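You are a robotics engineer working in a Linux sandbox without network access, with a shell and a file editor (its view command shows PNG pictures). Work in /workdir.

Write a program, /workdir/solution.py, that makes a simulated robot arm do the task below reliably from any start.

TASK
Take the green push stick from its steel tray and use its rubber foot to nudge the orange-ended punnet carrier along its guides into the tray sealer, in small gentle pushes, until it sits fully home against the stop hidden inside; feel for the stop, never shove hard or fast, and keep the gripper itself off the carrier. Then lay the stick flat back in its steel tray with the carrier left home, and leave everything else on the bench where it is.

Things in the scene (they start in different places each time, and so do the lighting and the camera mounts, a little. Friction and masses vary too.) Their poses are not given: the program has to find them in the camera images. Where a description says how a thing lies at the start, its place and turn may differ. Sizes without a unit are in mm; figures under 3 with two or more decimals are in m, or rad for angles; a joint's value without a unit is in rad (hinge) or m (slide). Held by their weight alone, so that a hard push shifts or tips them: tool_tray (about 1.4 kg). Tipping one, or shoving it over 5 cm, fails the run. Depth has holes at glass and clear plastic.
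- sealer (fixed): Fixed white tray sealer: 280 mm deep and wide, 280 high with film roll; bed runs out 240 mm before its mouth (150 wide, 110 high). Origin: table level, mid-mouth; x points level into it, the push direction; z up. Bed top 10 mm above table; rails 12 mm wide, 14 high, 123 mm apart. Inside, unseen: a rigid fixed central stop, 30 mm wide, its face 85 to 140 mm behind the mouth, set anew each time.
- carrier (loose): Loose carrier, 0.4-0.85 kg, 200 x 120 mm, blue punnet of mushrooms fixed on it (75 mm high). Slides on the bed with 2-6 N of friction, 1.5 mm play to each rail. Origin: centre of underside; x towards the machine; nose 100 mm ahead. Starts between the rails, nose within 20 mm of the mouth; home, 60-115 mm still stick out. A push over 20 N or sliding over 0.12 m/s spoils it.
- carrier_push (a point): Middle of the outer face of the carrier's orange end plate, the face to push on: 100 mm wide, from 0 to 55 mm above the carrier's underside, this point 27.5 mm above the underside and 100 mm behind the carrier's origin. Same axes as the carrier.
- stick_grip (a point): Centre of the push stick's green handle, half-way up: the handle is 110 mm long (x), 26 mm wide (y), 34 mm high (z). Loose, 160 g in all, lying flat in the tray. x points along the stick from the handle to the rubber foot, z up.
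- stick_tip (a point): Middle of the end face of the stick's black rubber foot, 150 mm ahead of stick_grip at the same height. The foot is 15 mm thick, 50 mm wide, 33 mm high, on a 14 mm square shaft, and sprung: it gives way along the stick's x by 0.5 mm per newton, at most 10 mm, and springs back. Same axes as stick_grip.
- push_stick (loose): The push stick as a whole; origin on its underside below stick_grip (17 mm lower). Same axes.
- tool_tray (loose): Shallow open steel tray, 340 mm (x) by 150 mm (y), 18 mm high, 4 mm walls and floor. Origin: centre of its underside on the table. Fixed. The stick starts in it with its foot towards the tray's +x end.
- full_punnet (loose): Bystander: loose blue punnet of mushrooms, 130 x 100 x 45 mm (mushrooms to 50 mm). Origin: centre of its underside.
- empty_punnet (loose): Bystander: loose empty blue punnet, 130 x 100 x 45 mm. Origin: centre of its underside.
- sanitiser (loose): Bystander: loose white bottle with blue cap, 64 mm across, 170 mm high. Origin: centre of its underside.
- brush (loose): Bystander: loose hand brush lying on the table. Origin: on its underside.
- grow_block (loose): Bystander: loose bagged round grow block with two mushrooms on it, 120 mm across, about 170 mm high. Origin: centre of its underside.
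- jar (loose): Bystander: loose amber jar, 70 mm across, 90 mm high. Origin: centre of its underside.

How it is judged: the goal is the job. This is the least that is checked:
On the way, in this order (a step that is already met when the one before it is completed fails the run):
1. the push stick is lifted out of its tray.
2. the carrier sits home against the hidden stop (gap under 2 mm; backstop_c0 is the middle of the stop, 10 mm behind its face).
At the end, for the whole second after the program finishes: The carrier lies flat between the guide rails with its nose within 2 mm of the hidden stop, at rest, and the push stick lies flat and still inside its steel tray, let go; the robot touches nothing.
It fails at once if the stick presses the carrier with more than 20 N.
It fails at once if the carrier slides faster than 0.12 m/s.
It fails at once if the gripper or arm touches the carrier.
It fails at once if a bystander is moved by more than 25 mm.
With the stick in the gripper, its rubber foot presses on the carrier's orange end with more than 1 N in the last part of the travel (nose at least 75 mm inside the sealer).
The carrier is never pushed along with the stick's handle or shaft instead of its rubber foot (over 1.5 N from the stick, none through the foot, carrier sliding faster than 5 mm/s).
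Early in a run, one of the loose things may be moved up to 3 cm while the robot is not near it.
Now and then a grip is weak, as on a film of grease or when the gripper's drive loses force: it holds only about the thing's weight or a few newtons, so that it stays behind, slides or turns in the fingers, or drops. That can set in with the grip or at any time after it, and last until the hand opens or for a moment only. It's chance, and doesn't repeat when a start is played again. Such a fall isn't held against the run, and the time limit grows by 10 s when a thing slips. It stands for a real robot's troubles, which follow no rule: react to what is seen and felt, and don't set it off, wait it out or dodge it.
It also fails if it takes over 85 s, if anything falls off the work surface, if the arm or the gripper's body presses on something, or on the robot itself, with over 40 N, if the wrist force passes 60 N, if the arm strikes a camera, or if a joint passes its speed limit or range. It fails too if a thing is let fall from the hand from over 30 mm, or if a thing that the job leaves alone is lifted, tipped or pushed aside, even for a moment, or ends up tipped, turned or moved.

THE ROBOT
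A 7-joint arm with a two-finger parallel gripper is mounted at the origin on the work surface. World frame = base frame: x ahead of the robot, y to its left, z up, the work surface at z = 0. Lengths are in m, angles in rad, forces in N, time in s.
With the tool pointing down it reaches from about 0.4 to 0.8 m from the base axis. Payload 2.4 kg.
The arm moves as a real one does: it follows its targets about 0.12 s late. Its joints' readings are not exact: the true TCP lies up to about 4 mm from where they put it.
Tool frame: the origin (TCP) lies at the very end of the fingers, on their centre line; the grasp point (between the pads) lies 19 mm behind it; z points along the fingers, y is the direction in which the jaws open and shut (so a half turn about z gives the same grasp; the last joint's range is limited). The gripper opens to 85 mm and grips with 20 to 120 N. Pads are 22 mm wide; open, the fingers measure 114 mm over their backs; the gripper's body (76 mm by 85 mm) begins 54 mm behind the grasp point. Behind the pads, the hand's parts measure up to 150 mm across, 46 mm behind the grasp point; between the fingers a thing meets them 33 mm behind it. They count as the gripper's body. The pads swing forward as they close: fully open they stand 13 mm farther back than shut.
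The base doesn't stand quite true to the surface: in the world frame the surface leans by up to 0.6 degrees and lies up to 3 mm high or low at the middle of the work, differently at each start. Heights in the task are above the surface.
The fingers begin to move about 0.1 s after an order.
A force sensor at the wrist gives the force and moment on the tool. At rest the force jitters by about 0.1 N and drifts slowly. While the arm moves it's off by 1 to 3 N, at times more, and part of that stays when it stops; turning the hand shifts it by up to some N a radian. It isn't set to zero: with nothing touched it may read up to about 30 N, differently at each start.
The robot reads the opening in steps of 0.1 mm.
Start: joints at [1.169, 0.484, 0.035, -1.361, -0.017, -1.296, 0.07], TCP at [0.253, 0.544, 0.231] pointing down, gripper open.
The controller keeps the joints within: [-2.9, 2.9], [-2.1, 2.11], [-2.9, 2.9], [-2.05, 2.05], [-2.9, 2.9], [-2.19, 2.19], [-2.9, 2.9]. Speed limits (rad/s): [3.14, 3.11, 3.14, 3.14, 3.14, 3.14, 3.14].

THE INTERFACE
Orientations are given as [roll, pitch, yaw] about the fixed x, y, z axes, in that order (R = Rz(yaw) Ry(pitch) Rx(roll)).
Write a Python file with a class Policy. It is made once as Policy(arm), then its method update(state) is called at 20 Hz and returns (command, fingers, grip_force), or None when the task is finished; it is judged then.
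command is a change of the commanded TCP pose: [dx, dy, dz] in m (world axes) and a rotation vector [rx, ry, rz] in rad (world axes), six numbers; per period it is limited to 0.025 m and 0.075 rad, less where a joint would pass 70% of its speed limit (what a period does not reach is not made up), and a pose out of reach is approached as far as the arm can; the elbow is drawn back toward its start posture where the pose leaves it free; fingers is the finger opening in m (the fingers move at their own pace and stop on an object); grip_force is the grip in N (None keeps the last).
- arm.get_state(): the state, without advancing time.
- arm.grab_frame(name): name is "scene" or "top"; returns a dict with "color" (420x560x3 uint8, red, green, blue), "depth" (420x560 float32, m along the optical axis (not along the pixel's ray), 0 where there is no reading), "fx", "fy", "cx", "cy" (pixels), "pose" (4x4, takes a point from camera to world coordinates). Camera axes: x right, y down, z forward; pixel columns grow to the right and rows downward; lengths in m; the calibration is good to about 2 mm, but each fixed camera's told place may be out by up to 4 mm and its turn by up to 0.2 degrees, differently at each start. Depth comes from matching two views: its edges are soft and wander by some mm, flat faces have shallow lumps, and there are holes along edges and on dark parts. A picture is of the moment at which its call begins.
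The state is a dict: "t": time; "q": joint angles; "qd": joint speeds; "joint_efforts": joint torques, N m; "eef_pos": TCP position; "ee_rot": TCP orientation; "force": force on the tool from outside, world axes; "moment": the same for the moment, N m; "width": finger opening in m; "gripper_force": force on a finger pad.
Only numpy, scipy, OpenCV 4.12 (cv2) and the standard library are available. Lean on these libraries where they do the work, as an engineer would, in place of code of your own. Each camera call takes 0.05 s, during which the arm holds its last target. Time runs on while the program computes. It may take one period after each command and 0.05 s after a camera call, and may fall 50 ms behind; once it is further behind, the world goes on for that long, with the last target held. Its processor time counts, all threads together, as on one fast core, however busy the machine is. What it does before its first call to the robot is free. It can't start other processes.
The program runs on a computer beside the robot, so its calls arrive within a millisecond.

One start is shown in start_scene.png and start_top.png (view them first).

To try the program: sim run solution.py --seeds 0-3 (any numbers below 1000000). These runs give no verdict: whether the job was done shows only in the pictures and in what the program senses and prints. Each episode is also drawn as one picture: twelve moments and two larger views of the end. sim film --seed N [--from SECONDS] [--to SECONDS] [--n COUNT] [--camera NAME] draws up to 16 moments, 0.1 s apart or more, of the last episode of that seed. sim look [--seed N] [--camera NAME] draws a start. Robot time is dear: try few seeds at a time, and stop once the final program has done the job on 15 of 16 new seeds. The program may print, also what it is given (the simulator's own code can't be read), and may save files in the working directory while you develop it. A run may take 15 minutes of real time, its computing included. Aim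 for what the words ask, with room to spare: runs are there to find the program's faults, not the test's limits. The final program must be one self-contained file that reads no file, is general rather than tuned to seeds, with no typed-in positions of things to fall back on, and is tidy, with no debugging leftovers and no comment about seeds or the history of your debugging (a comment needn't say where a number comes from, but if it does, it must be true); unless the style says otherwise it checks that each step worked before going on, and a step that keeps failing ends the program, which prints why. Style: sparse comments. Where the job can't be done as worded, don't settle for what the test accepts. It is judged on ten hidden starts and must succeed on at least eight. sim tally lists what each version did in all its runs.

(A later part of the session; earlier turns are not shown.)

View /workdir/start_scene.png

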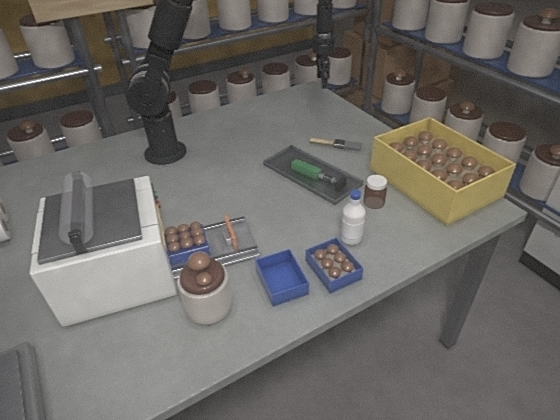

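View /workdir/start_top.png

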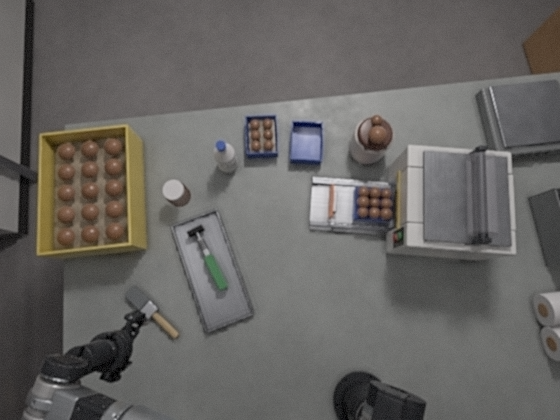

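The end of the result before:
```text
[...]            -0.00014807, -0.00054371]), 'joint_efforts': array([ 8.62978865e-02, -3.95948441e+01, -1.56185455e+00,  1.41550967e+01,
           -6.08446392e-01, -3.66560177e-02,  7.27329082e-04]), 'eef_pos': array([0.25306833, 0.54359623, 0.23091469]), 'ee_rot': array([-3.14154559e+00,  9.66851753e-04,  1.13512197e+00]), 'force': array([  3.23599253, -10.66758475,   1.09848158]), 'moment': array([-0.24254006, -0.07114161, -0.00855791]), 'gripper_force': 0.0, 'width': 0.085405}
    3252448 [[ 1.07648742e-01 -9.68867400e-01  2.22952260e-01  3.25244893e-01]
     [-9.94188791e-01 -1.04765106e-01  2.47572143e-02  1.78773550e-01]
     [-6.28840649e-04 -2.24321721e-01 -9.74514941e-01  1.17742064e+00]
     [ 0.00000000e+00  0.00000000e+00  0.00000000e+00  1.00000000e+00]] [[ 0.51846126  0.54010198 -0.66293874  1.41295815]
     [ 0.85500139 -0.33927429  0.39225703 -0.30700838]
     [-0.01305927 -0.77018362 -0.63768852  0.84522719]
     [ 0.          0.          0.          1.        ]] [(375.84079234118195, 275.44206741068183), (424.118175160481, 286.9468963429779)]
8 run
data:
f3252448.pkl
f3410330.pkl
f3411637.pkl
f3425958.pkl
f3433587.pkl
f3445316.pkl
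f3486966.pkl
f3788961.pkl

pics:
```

```bash
cd /workdir/data; i=0; for k in 3486966 3433587 3410330 3445316 3411637 3425958 3788961 3252448; do mv f$k.pkl s$i.pkl; i=$((i+1)); done; cd ..; cat > v.py <<'E'
import pickle,numpy as np,cv2
for n in('top','scene'):
    ims=[pickle.load(open(f'data/s{i}.pkl','rb'))[0][n][0]['color'] for i in range(8)]
    ims.append(ims[0]*0)
    cv2.imwrite(f'pics/all_{n}.png',np.vstack([np.hstack(ims[i*3:i*3+3]) for i in range(3)])[...,::-1])
E
python3 v.py
```

View /workdir/pics/all_top.png

View /workdir/pics/all_scene.png

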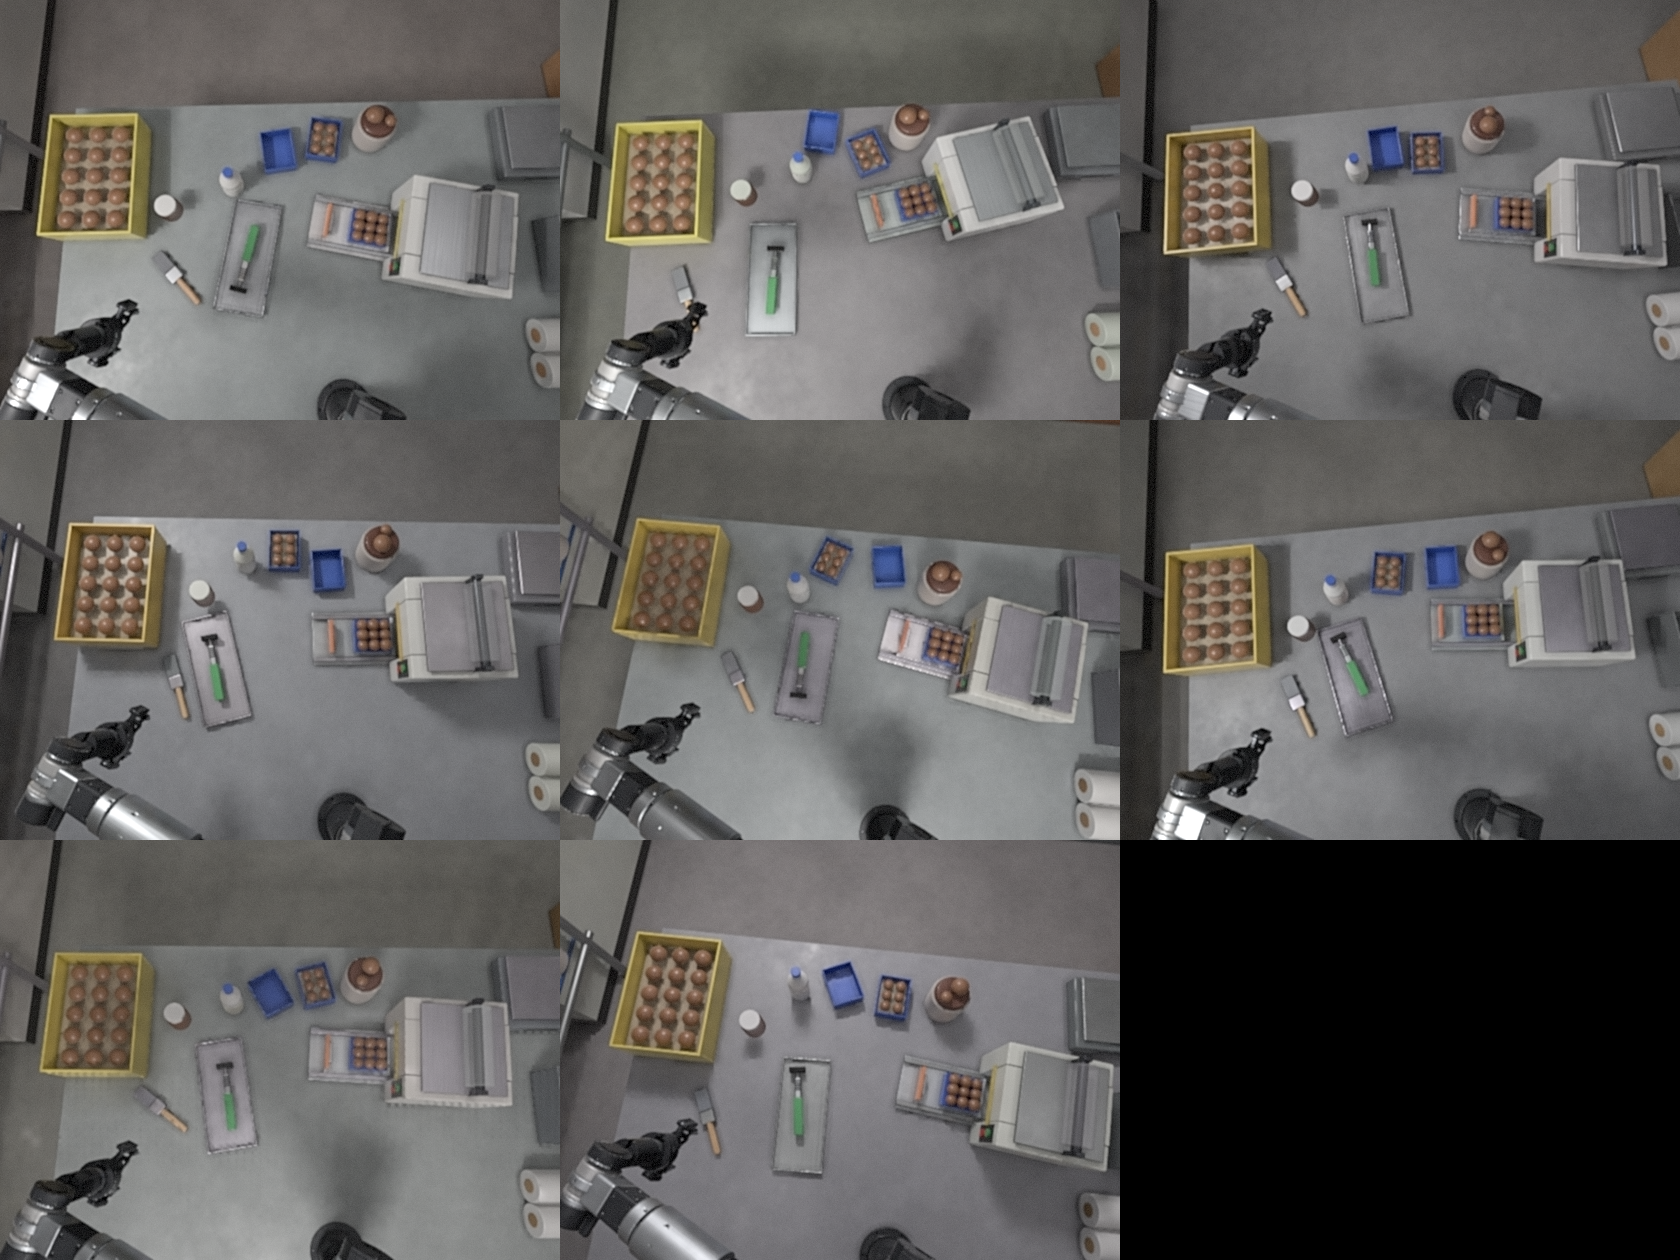

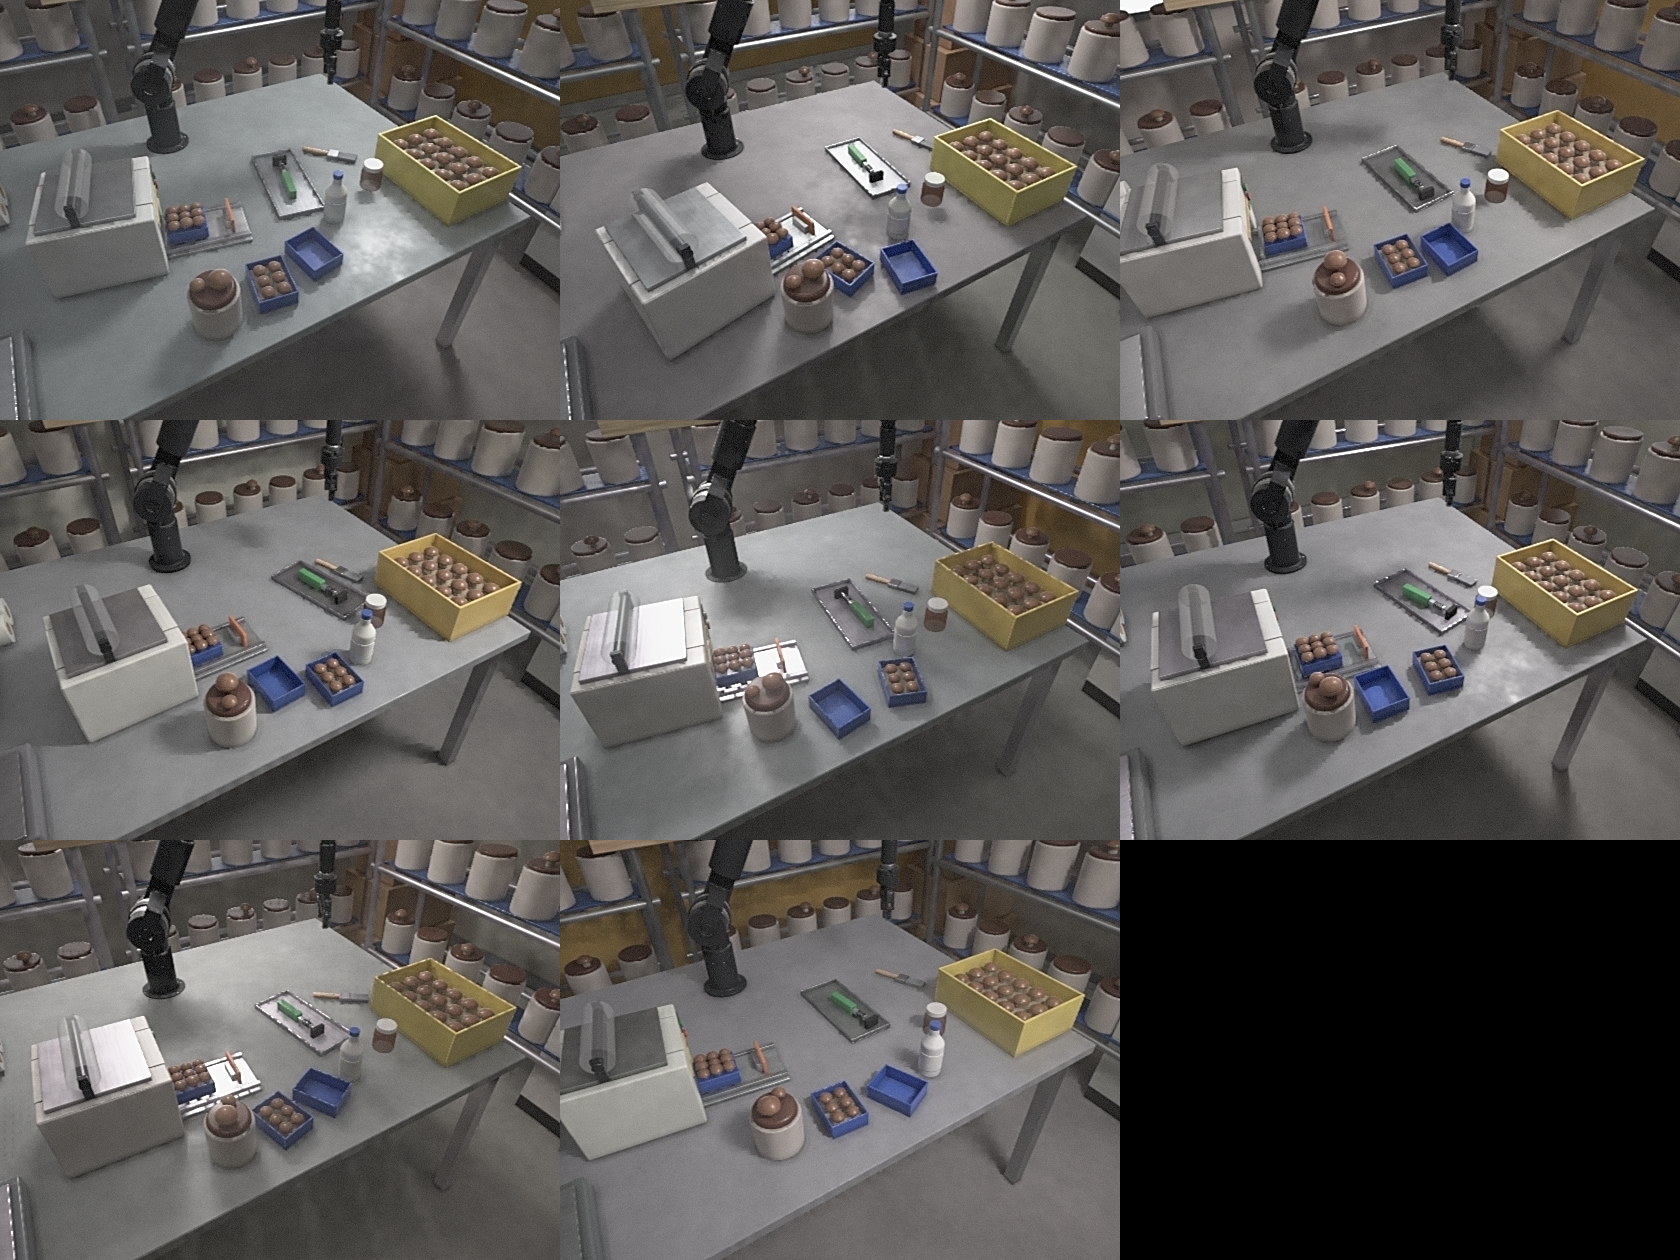

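```bash
cd /workdir; cat > v2.py <<'E'
import pickle,numpy as np,cv2
def cloud(fs):
    f=fs[0]; D=np.stack([g['depth'] for g in fs]); n=(D>0).sum(0); d=D.sum(0)/np.maximum(n,1)
    v,u=np.mgrid[:420,:560]
    P=np.stack([(u-f['cx'])/f['fx']*d,(v-f['cy'])/f['fy']*d,d],-1)@f['pose'][:3,:3].T+f['pose'][:3,3]
    return P,d>0,np.mean([g['color'] for g in fs],0).astype(np.uint8)
rows=[]
for i in (0,1,4,7):
    fr=pickle.load(open(f'data/s{i}.pkl','rb'))[0]
    P,ok,c=cloud(fr['top'])
    h=cv2.applyColorMap(np.clip((P[...,2]+.01)/.09*255,0,255).astype(np.uint8),cv2.COLORMAP_TURBO);h[~ok]=0
    s=np.s_[150:345,170:450]
    rows.append(cv2.resize(np.hstack([c[s][...,::-1],h[s]]),None,fx=3,fy=3,interpolation=cv2.INTER_NEAREST))
    D=np.stack([g['depth'] for g in fr['top']]); print(np.median(D.std(0)[300:350,300:400]), P[300:350,300:400,2].std(),P[300:350,300:400,2].mean())
cv2.imwrite('pics/a.png',np.vstack(rows[:2]));cv2.imwrite('pics/b.png',np.vstack(rows[2:]))
E
python3 v2.py
```

View /workdir/pics/a.png

View /workdir/pics/b.png

```text
0.0017923026 0.001768996295272999 0.0014225918587711809
0.0018047655 0.0018187595122846356 0.0032721465522170066
0.0018220043 0.0019378478009109445 0.004960582571705044
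0.0018139514 0.001831468872708976 -0.002383276368156795
```

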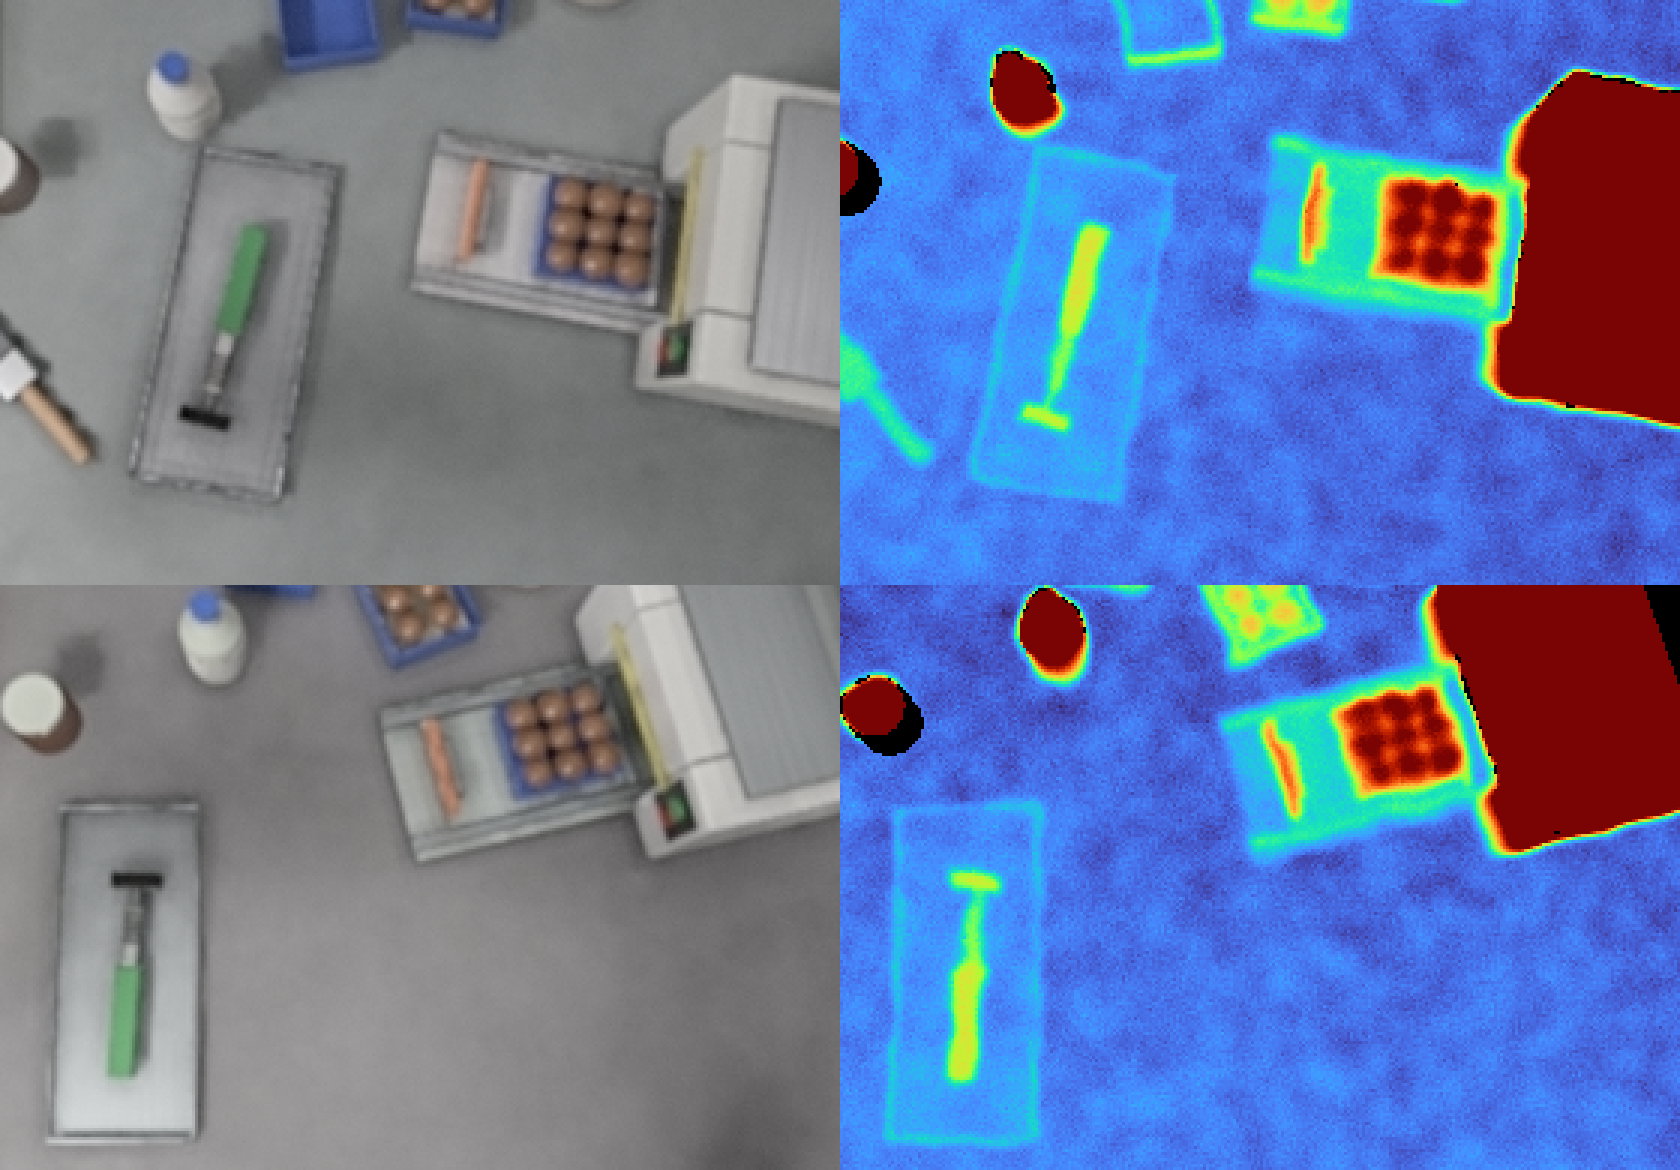

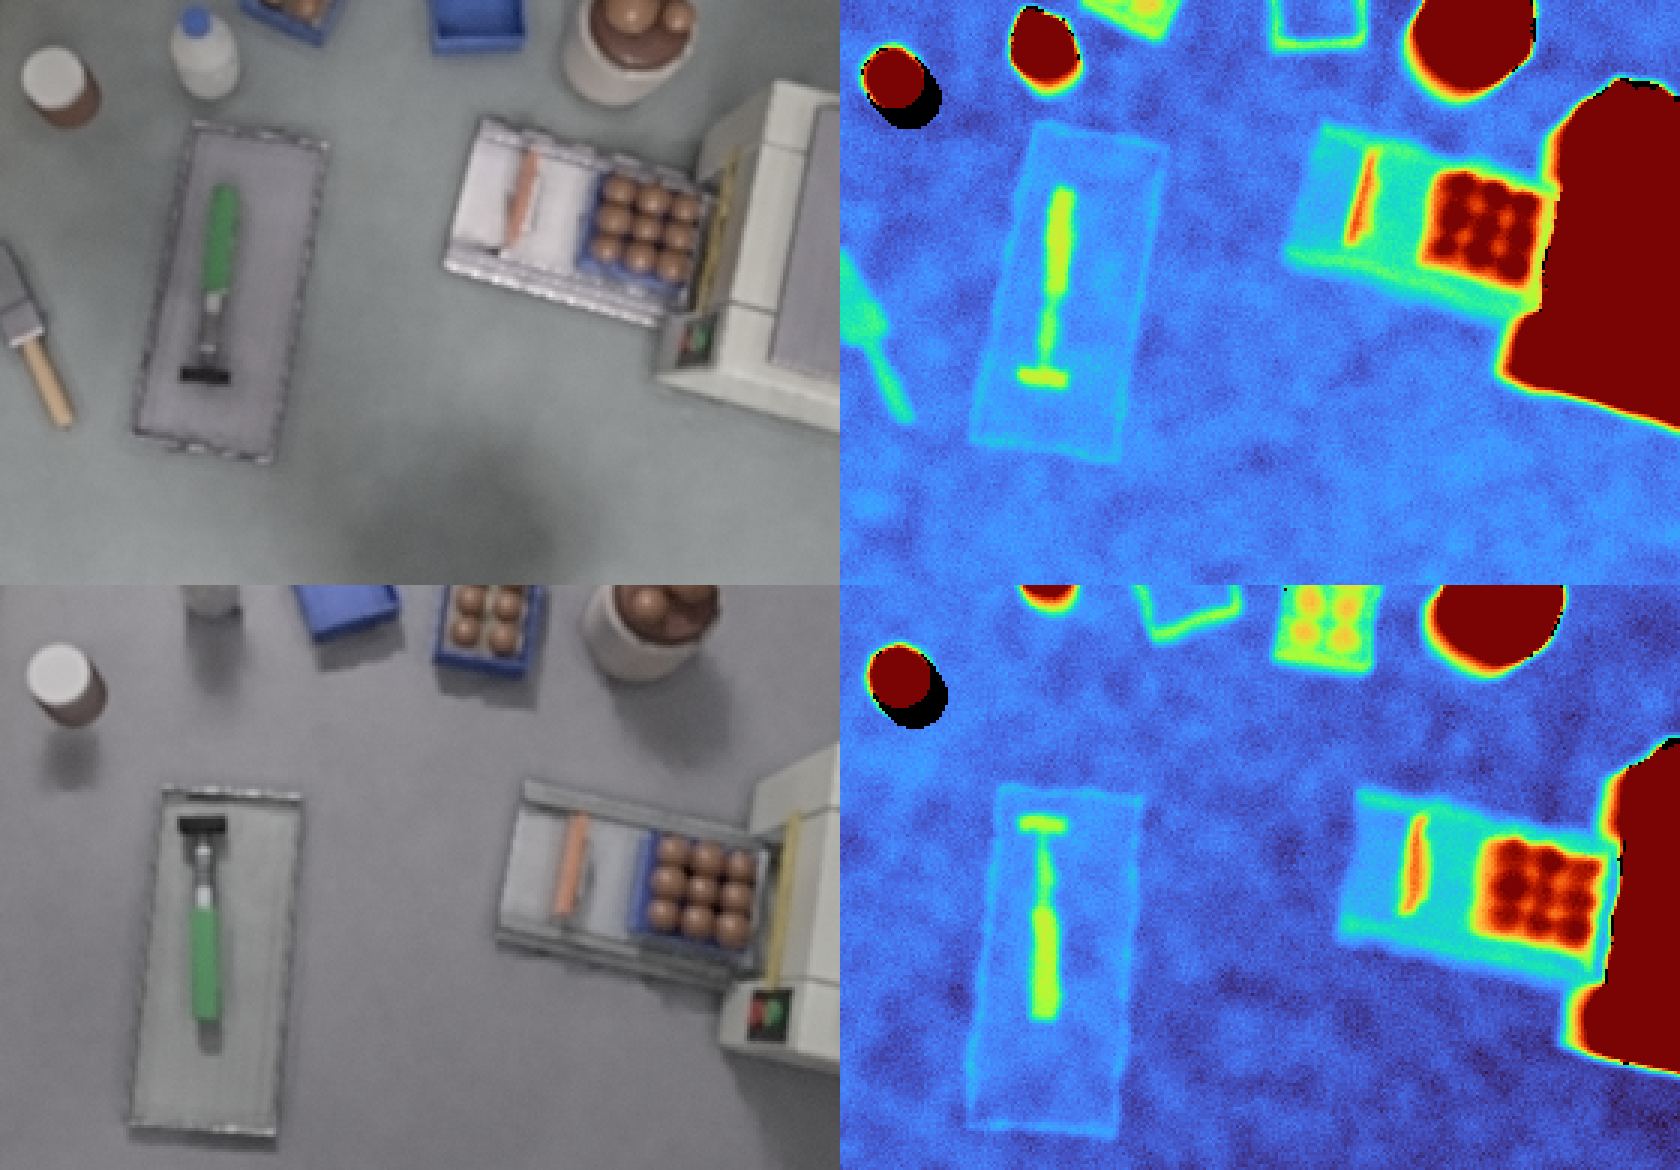

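```bash
cd /workdir; cat > v3.py <<'E'
import pickle,numpy as np,cv2
from v2 import cloud
rows=[]
for i in range(8):
    fr=pickle.load(open(f'data/s{i}.pkl','rb'))[0]
    row=[]
    for n,s in (('top',np.s_[110:340,150:430]),('scene',np.s_[110:340,130:410])):
        P,ok,c=cloud(fr[n])
        cf=cv2.GaussianBlur(c.astype(np.float32),(0,0),.7)
        r,g,b=np.moveaxis(cf,-1,0); t=r+g+b+30
        o=np.clip((r-g)/t/.2,0,1);gr=np.clip((g-np.maximum(r,b))/t/.2,0,1)
        o2=np.clip((r-g)/90,0,1)
        row.append((np.dstack([o*0,gr,o2])*255).astype(np.uint8)[s])
    rows.append(np.hstack(row))
cv2.imwrite('pics/a.png',np.vstack([np.hstack(rows[i:i+2]) for i in (0,2,4,6)]))
E
python3 v3.py
```

View /workdir/pics/a.png

```text
0.0017923026 0.001768996295272999 0.0014225918587711809
0.0018047655 0.0018187595122846356 0.0032721465522170066
0.0018220043 0.0019378478009109445 0.004960582571705044
0.0018139514 0.001831468872708976 -0.002383276368156795
```

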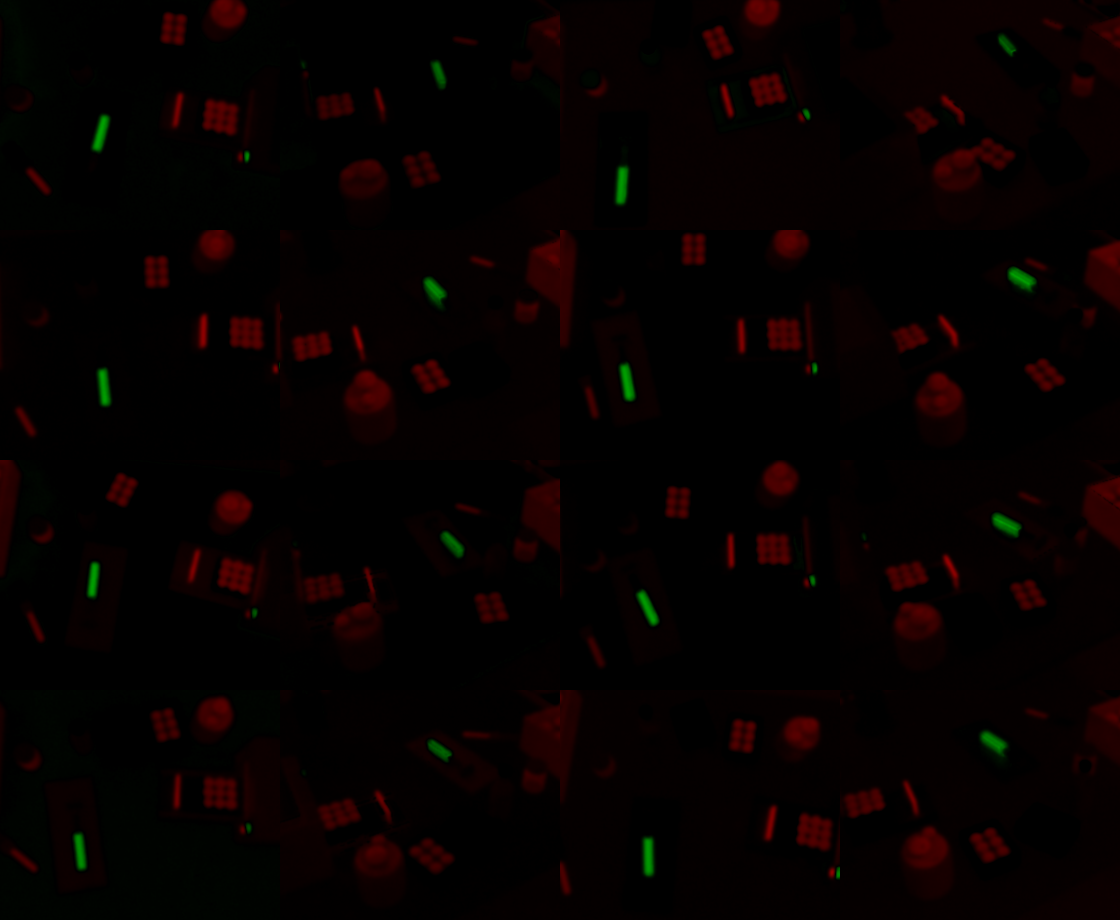

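```bash
cd /workdir; cat > perc.py <<'E'
"""Nudge the punnet carrier home in the tray sealer with the push stick, then put the stick back."""
from dataclasses import dataclass

import cv2
import numpy as np
from scipy import ndimage
from scipy.spatial.transform import Rotation

cv2.setNumThreads(1)

DT = 0.05
UP = np.array([0.0, 0.0, 1.0])

HANDLE_LENGTH, HANDLE_WIDTH, HANDLE_HEIGHT = 0.110, 0.026, 0.034
TIP_AHEAD, FOOT_THICKNESS, FOOT_STIFFNESS = 0.150, 0.015, 2000.0
FOOT_AHEAD = TIP_AHEAD - FOOT_THICKNESS / 2
TRAY_HALF, TRAY_FLOOR = np.array([0.170, 0.075]), 0.004
BED_LENGTH, RAIL_INNER, RAIL_OUTER, RAIL_TOP = 0.240, 0.0615, 0.0735, 0.024
CARRIER_LENGTH, PLATE_WIDTH, PLATE_TOP = 0.200, 0.100, 0.065


class Abort(Exception):
    """The job cannot go on."""


def wrap(angle):
    return (angle + np.pi) % (2 * np.pi) - np.pi


@dataclass
class Place:
    """A level frame on the bench."""
    xy: np.ndarray
    yaw: float

    @property
    def axes(self):
        c, s = np.cos(self.yaw), np.sin(self.yaw)
        return np.array([[c, s], [-s, c]])

    def world(self, local):
        return self.xy + np.asarray(local) @ self.axes

    def local(self, xy):
        return (np.asarray(xy)[..., :2] - self.xy) @ self.axes.T


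@dataclass
class Stick(Place):
    """The handle's centre, its height above the bench and the stick's nose-down pitch."""
    height: float
    pitch: float


class View:
    """A few frames of one camera, averaged, with each pixel's place and height above the bench."""

    def __init__(self, frames, bench=None):
        f = frames[0]
        self.focal, self.centre = np.array([f["fx"], f["fy"]]), np.array([f["cx"], f["cy"]])
        self.rot, self.eye = f["pose"][:3, :3], f["pose"][:3, 3]
        depths = np.stack([g["depth"] for g in frames])
        count = (depths > 0).sum(0, dtype=np.float32)
        depth = depths.sum(0) / np.maximum(count, 1)
        depth[count == 0] = np.nan
        v, u = np.indices(depth.shape, dtype=np.float32)
        rays = np.dstack([(u - f["cx"]) / f["fx"], (v - f["cy"]) / f["fy"], np.ones_like(u)])
        self.rays = cv2.transform(rays.astype(np.float32), self.rot)
        self.points = self.rays * depth[..., None] + self.eye.astype(np.float32)
        self.bench = self.fit_bench() if bench is None else bench
        self.height = (self.points[..., 2] - self.bench_z(self.points)).astype(np.float32)
        colour = sum(g["color"].astype(np.float32) for g in frames) / len(frames)
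        r, g, b = cv2.split(cv2.GaussianBlur(colour, (0, 0), 0.6))
        self.grey = (r + g + b) / 3
        self.green = (g - np.maximum(r, b)) / (self.grey + 10)
        self.orange = np.where(g > b, r - g, 0)

    def fit_bench(self):
        p = self.points[::4, ::4].reshape(-1, 3).astype(float)
        p = p[(np.abs(p[:, 2]) < 0.02) & (np.hypot(p[:, 0], p[:, 1]) < 0.85)]
        a = np.c_[p[:, :2], np.ones(len(p))]
        plane = np.array([0, 0, np.median(p[:, 2])])
        for band in (0.012, 0.007, 0.005, 0.004):
            near = np.abs(a @ plane - p[:, 2]) < band
            plane = np.linalg.lstsq(a[near], p[near, 2], rcond=None)[0]
        return plane

    def bench_z(self, p):
        return p[..., 0] * self.bench[0] + p[..., 1] * self.bench[1] + self.bench[2]

    def on_level(self, pixels, height):
        """Where the pixels' rays cross a given height above the bench."""
        rays = self.rays[pixels]
        fall = rays[:, 2] - rays[:, :2] @ self.bench[:2]
        reach = (self.bench_z(self.eye) + height - self.eye[2]) / fall
        return self.eye[:2] + rays[:, :2] * reach[:, None]

    def project(self, points):
        cam = (points - self.eye) @ self.rot
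        return (cam[..., :2] / cam[..., 2:] * self.focal + self.centre).astype(np.float32)

    def sample(self, image, xy, height):
        """The image's values over a grid of bench places at a given height."""
        uv = self.project(np.dstack([xy, self.bench_z(xy) + height]))
        return cv2.remap(image, uv, None, cv2.INTER_LINEAR, borderMode=cv2.BORDER_REPLICATE)


def grid(xs, ys):
    return np.stack(np.meshgrid(xs, ys, indexing="ij"), -1)


def blobs(mask, least):
    labels, _ = ndimage.label(mask, np.ones((3, 3)))
    return [p for p in ndimage.value_indices(labels, ignore_value=0).values() if len(p[0]) >= least]


def bar(xy):
    """Place, length and width of the rectangle that the points fill."""
    spread, axes = np.linalg.eigh(np.cov(xy.T))
    width, length = np.sqrt(12 * np.maximum(spread, 0))
    return Place(xy.mean(0), np.arctan2(axes[1, 1], axes[0, 1])), length, width


def fit_relief(view, relief, guess, half, slack, turn, ceiling):
    """Slide and turn a model height map over the measured one; return the best place and its score."""
    image = np.clip(np.nan_to_num(view.height), 0, ceiling)
    best = guess
    for cell, reach, turns in ((0.004, slack, np.arange(-turn, turn + 0.01, 0.035)),
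                               (0.002, (0.008, 0.008), np.arange(-0.03, 0.031, 0.004))):
        n = np.ceil(np.array(half) / cell).astype(int)
        m = np.ceil(np.array(reach) / cell).astype(int)
        cells = [grid(*(np.arange(-k, k + 1) * cell for k in size)) for size in (n, n + m)]
        model = relief(cells[0][..., 0], np.abs(cells[0][..., 1])).astype(np.float32)
        model = cv2.GaussianBlur(model, (0, 0), 0.003 / cell)
        fits = []
        for yaw in best.yaw + turns:
            trial = Place(best.xy, yaw)
            patch = view.sample(image, trial.world(cells[1]), ceiling * 0.7)
            scores = cv2.matchTemplate(patch * 1000, model, cv2.TM_CCOEFF_NORMED)
            peak = np.unravel_index(scores.argmax(), scores.shape)
            fits.append((scores[peak], Place(trial.world((peak - m) * cell), yaw)))
        score, best = max(fits, key=lambda fit: fit[0])
    return best, score


def find_stick(view):
    for pixels in sorted(blobs((view.green > 0.13) & ~(view.height > 0.13), 100), key=lambda p: -len(p[0])):
        height = np.nanpercentile(view.height[pixels], 65) - HANDLE_HEIGHT / 2
        if np.isnan(height):
            continue
        handle, length, width = bar(view.on_level(pixels, height))
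        if abs(length - HANDLE_LENGTH - 0.005) > 0.018 or width > 0.055:
            continue
        around = grid(np.arange(-0.024, 0.025, 0.002) + FOOT_AHEAD, np.arange(-0.04, 0.041, 0.002))
        feet = []
        for side in (1, -1):
            xy = handle.world(side * around)
            grey = view.sample(view.grey, xy, height)
            darkest = cv2.blur(grey, (15, 5)).min()
            feet.append((darkest, xy, grey < darkest + 0.3 * (np.median(grey) - darkest)))
        darkest, xy, dark = min(feet, key=lambda foot: foot[0])
        if darkest > 0.5 * np.median(view.grey[pixels]):
            continue
        ahead = xy[dark].mean(0) - handle.xy
        foot_height = np.nanpercentile(view.sample(view.height, xy, height)[dark], 75) - HANDLE_HEIGHT / 2
        pitch = np.arctan2(np.nan_to_num(height - foot_height), FOOT_AHEAD)
        return Stick(handle.xy, np.arctan2(ahead[1], ahead[0]), height, pitch)
    return None


def find_tray(view, stick):
    def relief(x, y):
        inset = np.minimum(TRAY_HALF[0] - np.abs(x), TRAY_HALF[1] - y)
        return np.where(inset < 0, 0, np.where(inset <= 0.004, 18, 4))

    guess = Place(stick.world([(TIP_AHEAD - HANDLE_LENGTH / 2) / 2, 0]), stick.yaw)
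    tray, score = fit_relief(view, relief, guess, TRAY_HALF + 0.016, (0.08, 0.06), 0.42, 0.012)
    print('tray score',score)
    return tray if score > 0.3 else None


def find_sealer(view):
    """The sealer's frame (mid-mouth, x inwards), from the railed bed under the orange plate."""
    def relief(x, y):
        on_bed = (x > -0.09) & (y < RAIL_OUTER)
        return on_bed * np.where(y > RAIL_INNER, 20, np.where(x > -0.05, 18, 10))

    fits = []
    for pixels in blobs((view.orange > 24) & (view.height > 0.02) & (view.height < 0.085), 40):
        plate, length, width = bar(view.on_level(pixels, 0.05))
        if abs(length - PLATE_WIDTH) > 0.03 or width > 0.035 or np.percentile(view.height[pixels], 80) < 0.042:
            continue
        for turn in (np.pi / 2, -np.pi / 2):
            guess = Place(plate.xy, plate.yaw + turn)
            guess.xy = guess.world([0.045, 0])
            fits.append(fit_relief(view, relief, guess, (0.116, 0.096), (0.04, 0.016), 0.105, 0.02)+(plate,length,width))
    print([(round(float(f[1]),2),round(f[3],3),round(f[4],3)) for f in fits])
    if not fits:
        return None
    bed, score,plate,*_ = max(fits, key=lambda fit: fit[1])
    return (Place(bed.world([BED_LENGTH - 0.09, 0]), bed.yaw),plate) if score > 0.6 else None
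E
cat > t1.py <<'E'
import pickle,time
from perc import *
ims=[]
for i in range(8):
    fr=pickle.load(open(f'data/s{i}.pkl','rb'))[0]
    t=time.process_time();v=View(fr['top']);t1=time.process_time()
    s=find_stick(v);tr=find_tray(v,s);se,pl=find_sealer(v)
    print(i,round(t1-t,3),round(time.process_time()-t1,3),s,tr,se,se.local(pl.xy),np.degrees(wrap(2*(pl.yaw-se.yaw)+np.pi)/2),v.bench, View(fr['scene']).bench,sep='\n   ')
    L=se.local(v.points); m=(v.height>.13)&(v.height<.17)&(abs(L[...,1])<.13)&(abs(L[...,0])<.05)
    print('   front',np.polyfit(L[m][:,1],L[m][:,0],1))
    im=cv2.resize(fr['top'][0]['color'][...,::-1],None,fx=2,fy=2)
    def poly(P,pts,h):
        xy=P.world(pts);uv=v.project(np.c_[xy,v.bench_z(xy)+h]);cv2.polylines(im,[np.round((uv*2+.5)*8).astype(np.int32)],True,(0,0,255),1,cv2.LINE_AA,3)
    R=lambda a,b,c:[(a,-c),(b,-c),(b,c),(a,c)]
    poly(s,R(-.055,.055,.013),s.height+.017);poly(s,R(.135,.15,.025),s.height+.017);poly(tr,R(-.17,.17,.075),.018);poly(se,R(-.24,0,.0735),.024)
    ims.append(im[300:700,330:870])
ims.append(ims[0]*0)
cv2.imwrite('pics/a.png',np.vstack([np.hstack(ims[i*3:i*3+3]) for i in range(3)]))
E
python3 t1.py
```

View /workdir/pics/a.png

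```text
tray score 0.49624595
[(0.91, np.float64(0.097), np.float64(0.016)), (0.05, np.float64(0.097), np.float64(0.016))]
0
   0.026
   0.114
   Stick(xy=array([0.48045871, 0.26254963]), yaw=np.float64(2.8654624818434717), height=np.float32(0.01923246), pitch=np.float32(0.020895991))
   Place(xy=array([0.43980999, 0.27034465]), yaw=np.float64(2.9414624818434714))
   Place(xy=array([ 0.5020326 , -0.16129641]), yaw=np.float64(4.506143509887308))
   [-0.1929935   0.00076496]
   -0.974028251722394
   [0.00074874 0.0066725  0.00171635]
   [-0.00323085  0.0084853   0.00846713]
   front [0.01500089 0.00142257]
tray score 0.5253446
[(0.66, np.float64(0.093), np.float64(0.019)), (0.45, np.float64(0.093), np.float64(0.019)), (0.66, np.float64(0.093), np.float64(0.02)), (0.44, np.float64(0.093), np.float64(0.02)), (0.93, np.float64(0.094), np.float64(0.017)), (0.09, np.float64(0.094), np.float64(0.017))]
1
   0.015
   0.206
   Stick(xy=array([0.32512271, 0.40159222]), yaw=np.float64(-0.09161830625903046), height=np.float32(0.01910697), pitch=np.float32(0.0011797008))
   Place(xy=array([0.3785395 , 0.40310363]), yaw=np.float64(-0.027618306259030785))
   Place(xy=array([ 0.60703789, -0.12071077]), yaw=np.float64(-1.3651053235683326))
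   [-0.19299559  0.00062998]
   -0.8021409131831533
   [-0.00922063  0.00352995  0.00570555]
   [-0.00706959  0.00233076 -0.00162554]
   front [ 0.01462999 -0.00018957]
tray score 0.54311156
[(0.52, np.float64(0.095), np.float64(0.017)), (0.6, np.float64(0.095), np.float64(0.017)), (0.91, np.float64(0.098), np.float64(0.019)), (-0.01, np.float64(0.098), np.float64(0.019))]
2
   0.012
   0.16
   Stick(xy=array([0.41183724, 0.27155904]), yaw=np.float64(-0.007697195939458269), height=np.float32(0.018010873), pitch=np.float32(0.008972298))
   Place(xy=array([0.42350612, 0.26769606]), yaw=np.float64(0.08330280406054144))
   Place(xy=array([ 0.51277534, -0.25343734]), yaw=np.float64(4.539144684214183))
   [-0.2030508   0.00325763]
   0.8021409131831914
   [ 0.00481479  0.00709706 -0.00060613]
   [ 0.00266335  0.0120541  -0.00410625]
   front [ 0.01261645 -0.00036127]
tray score 0.53253347
[(0.92, np.float64(0.095), np.float64(0.018)), (0.09, np.float64(0.095), np.float64(0.018))]
3
   0.011
   0.112
   Stick(xy=array([0.39362088, 0.38954656]), yaw=np.float64(0.212252274757797), height=np.float32(0.018153694), pitch=np.float32(0.03546927))
   Place(xy=array([0.44005493, 0.39955301]), yaw=np.float64(0.2722522747577967))
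   Place(xy=array([ 0.54763296, -0.15060356]), yaw=np.float64(-1.5295296144191888))
   [-0.18899992  0.001918  ]
   0.11459155902616475
   [ 0.01003916  0.00079453 -0.00859761]
   [ 0.0106389   0.00199088 -0.00785281]
   front [ 0.02269124 -0.00396144]
tray score 0.51984686
[(0.9, np.float64(0.096), np.float64(0.017)), (0.1, np.float64(0.096), np.float64(0.017))]
4
   0.011
   0.108
   Stick(xy=array([0.51210439, 0.29810396]), yaw=np.float64(-3.139365459788631), height=np.float32(0.018387552), pitch=np.float32(-0.0024314725))
   Place(xy=array([0.46352097, 0.28203489]), yaw=np.float64(-3.223365459788631))
   Place(xy=array([ 0.54626727, -0.19466451]), yaw=np.float64(4.531878690321515))
   [-0.18499677  0.00046198]
   -0.8021409131831914
   [-0.0062922  -0.0016367   0.00665935]
   [-0.00764383 -0.00079695  0.01194407]
   front [ 0.02023329 -0.00488858]
tray score 0.5207984
[(0.91, np.float64(0.095), np.float64(0.017)), (0.01, np.float64(0.095), np.float64(0.017))]
5
   0.008
   0.109
   Stick(xy=array([0.43668212, 0.32018325]), yaw=np.float64(0.34098276368548447), height=np.float32(0.01947477), pitch=np.float32(0.019751927))
   Place(xy=array([0.44929298, 0.33359913]), yaw=np.float64(0.1989827636854843))
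   Place(xy=array([ 0.5592815 , -0.16535537]), yaw=np.float64(4.608987055898514))
   [-2.12999878e-01 -1.21999919e-04]
   0.11459155902615202
   [-6.65543502e-05  9.29151209e-03 -2.62430071e-03]
   [-0.001687    0.00882933  0.00060609]
   front [0.00896849 0.00135559]
tray score 0.55995345
[(0.93, np.float64(0.093), np.float64(0.013)), (0.13, np.float64(0.093), np.float64(0.013))]
6
   0.01
   0.108
   Stick(xy=array([0.39427749, 0.32004272]), yaw=np.float64(0.14135773933482684), height=np.float32(0.020188585), pitch=np.float32(0.031096386))
   Place(xy=array([0.44938952, 0.33833746]), yaw=np.float64(0.17435773933482654))
   Place(xy=array([ 0.57086911, -0.16504437]), yaw=np.float64(4.673071924077551))
   [-0.18898614  0.00116488]
   -1.432394487827053
   [-0.00611384 -0.00170188  0.0053077 ]
   [-0.00526798  0.00274007  0.00011868]
   front [ 0.03293111 -0.00127548]
tray score 0.55177474
[(0.93, np.float64(0.096), np.float64(0.018)), (0.11, np.float64(0.096), np.float64(0.018))]
7
   0.015
   0.113
   Stick(xy=array([0.36179873, 0.29790498]), yaw=np.float64(0.1495293209973979), height=np.float32(0.018714309), pitch=np.float32(0.016143117))
   Place(xy=array([0.37344756, 0.28939333]), yaw=np.float64(0.03452932099739771))
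   Place(xy=array([ 0.47458565, -0.24206036]), yaw=np.float64(4.587413009561282))
   [-0.18499993  0.001926  ]
   0.11459155902615202
   [ 0.007184    0.00740601 -0.00396756]
   [0.00230208 0.0090938  0.00079009]
   front [ 0.00640055 -0.00175302]
```

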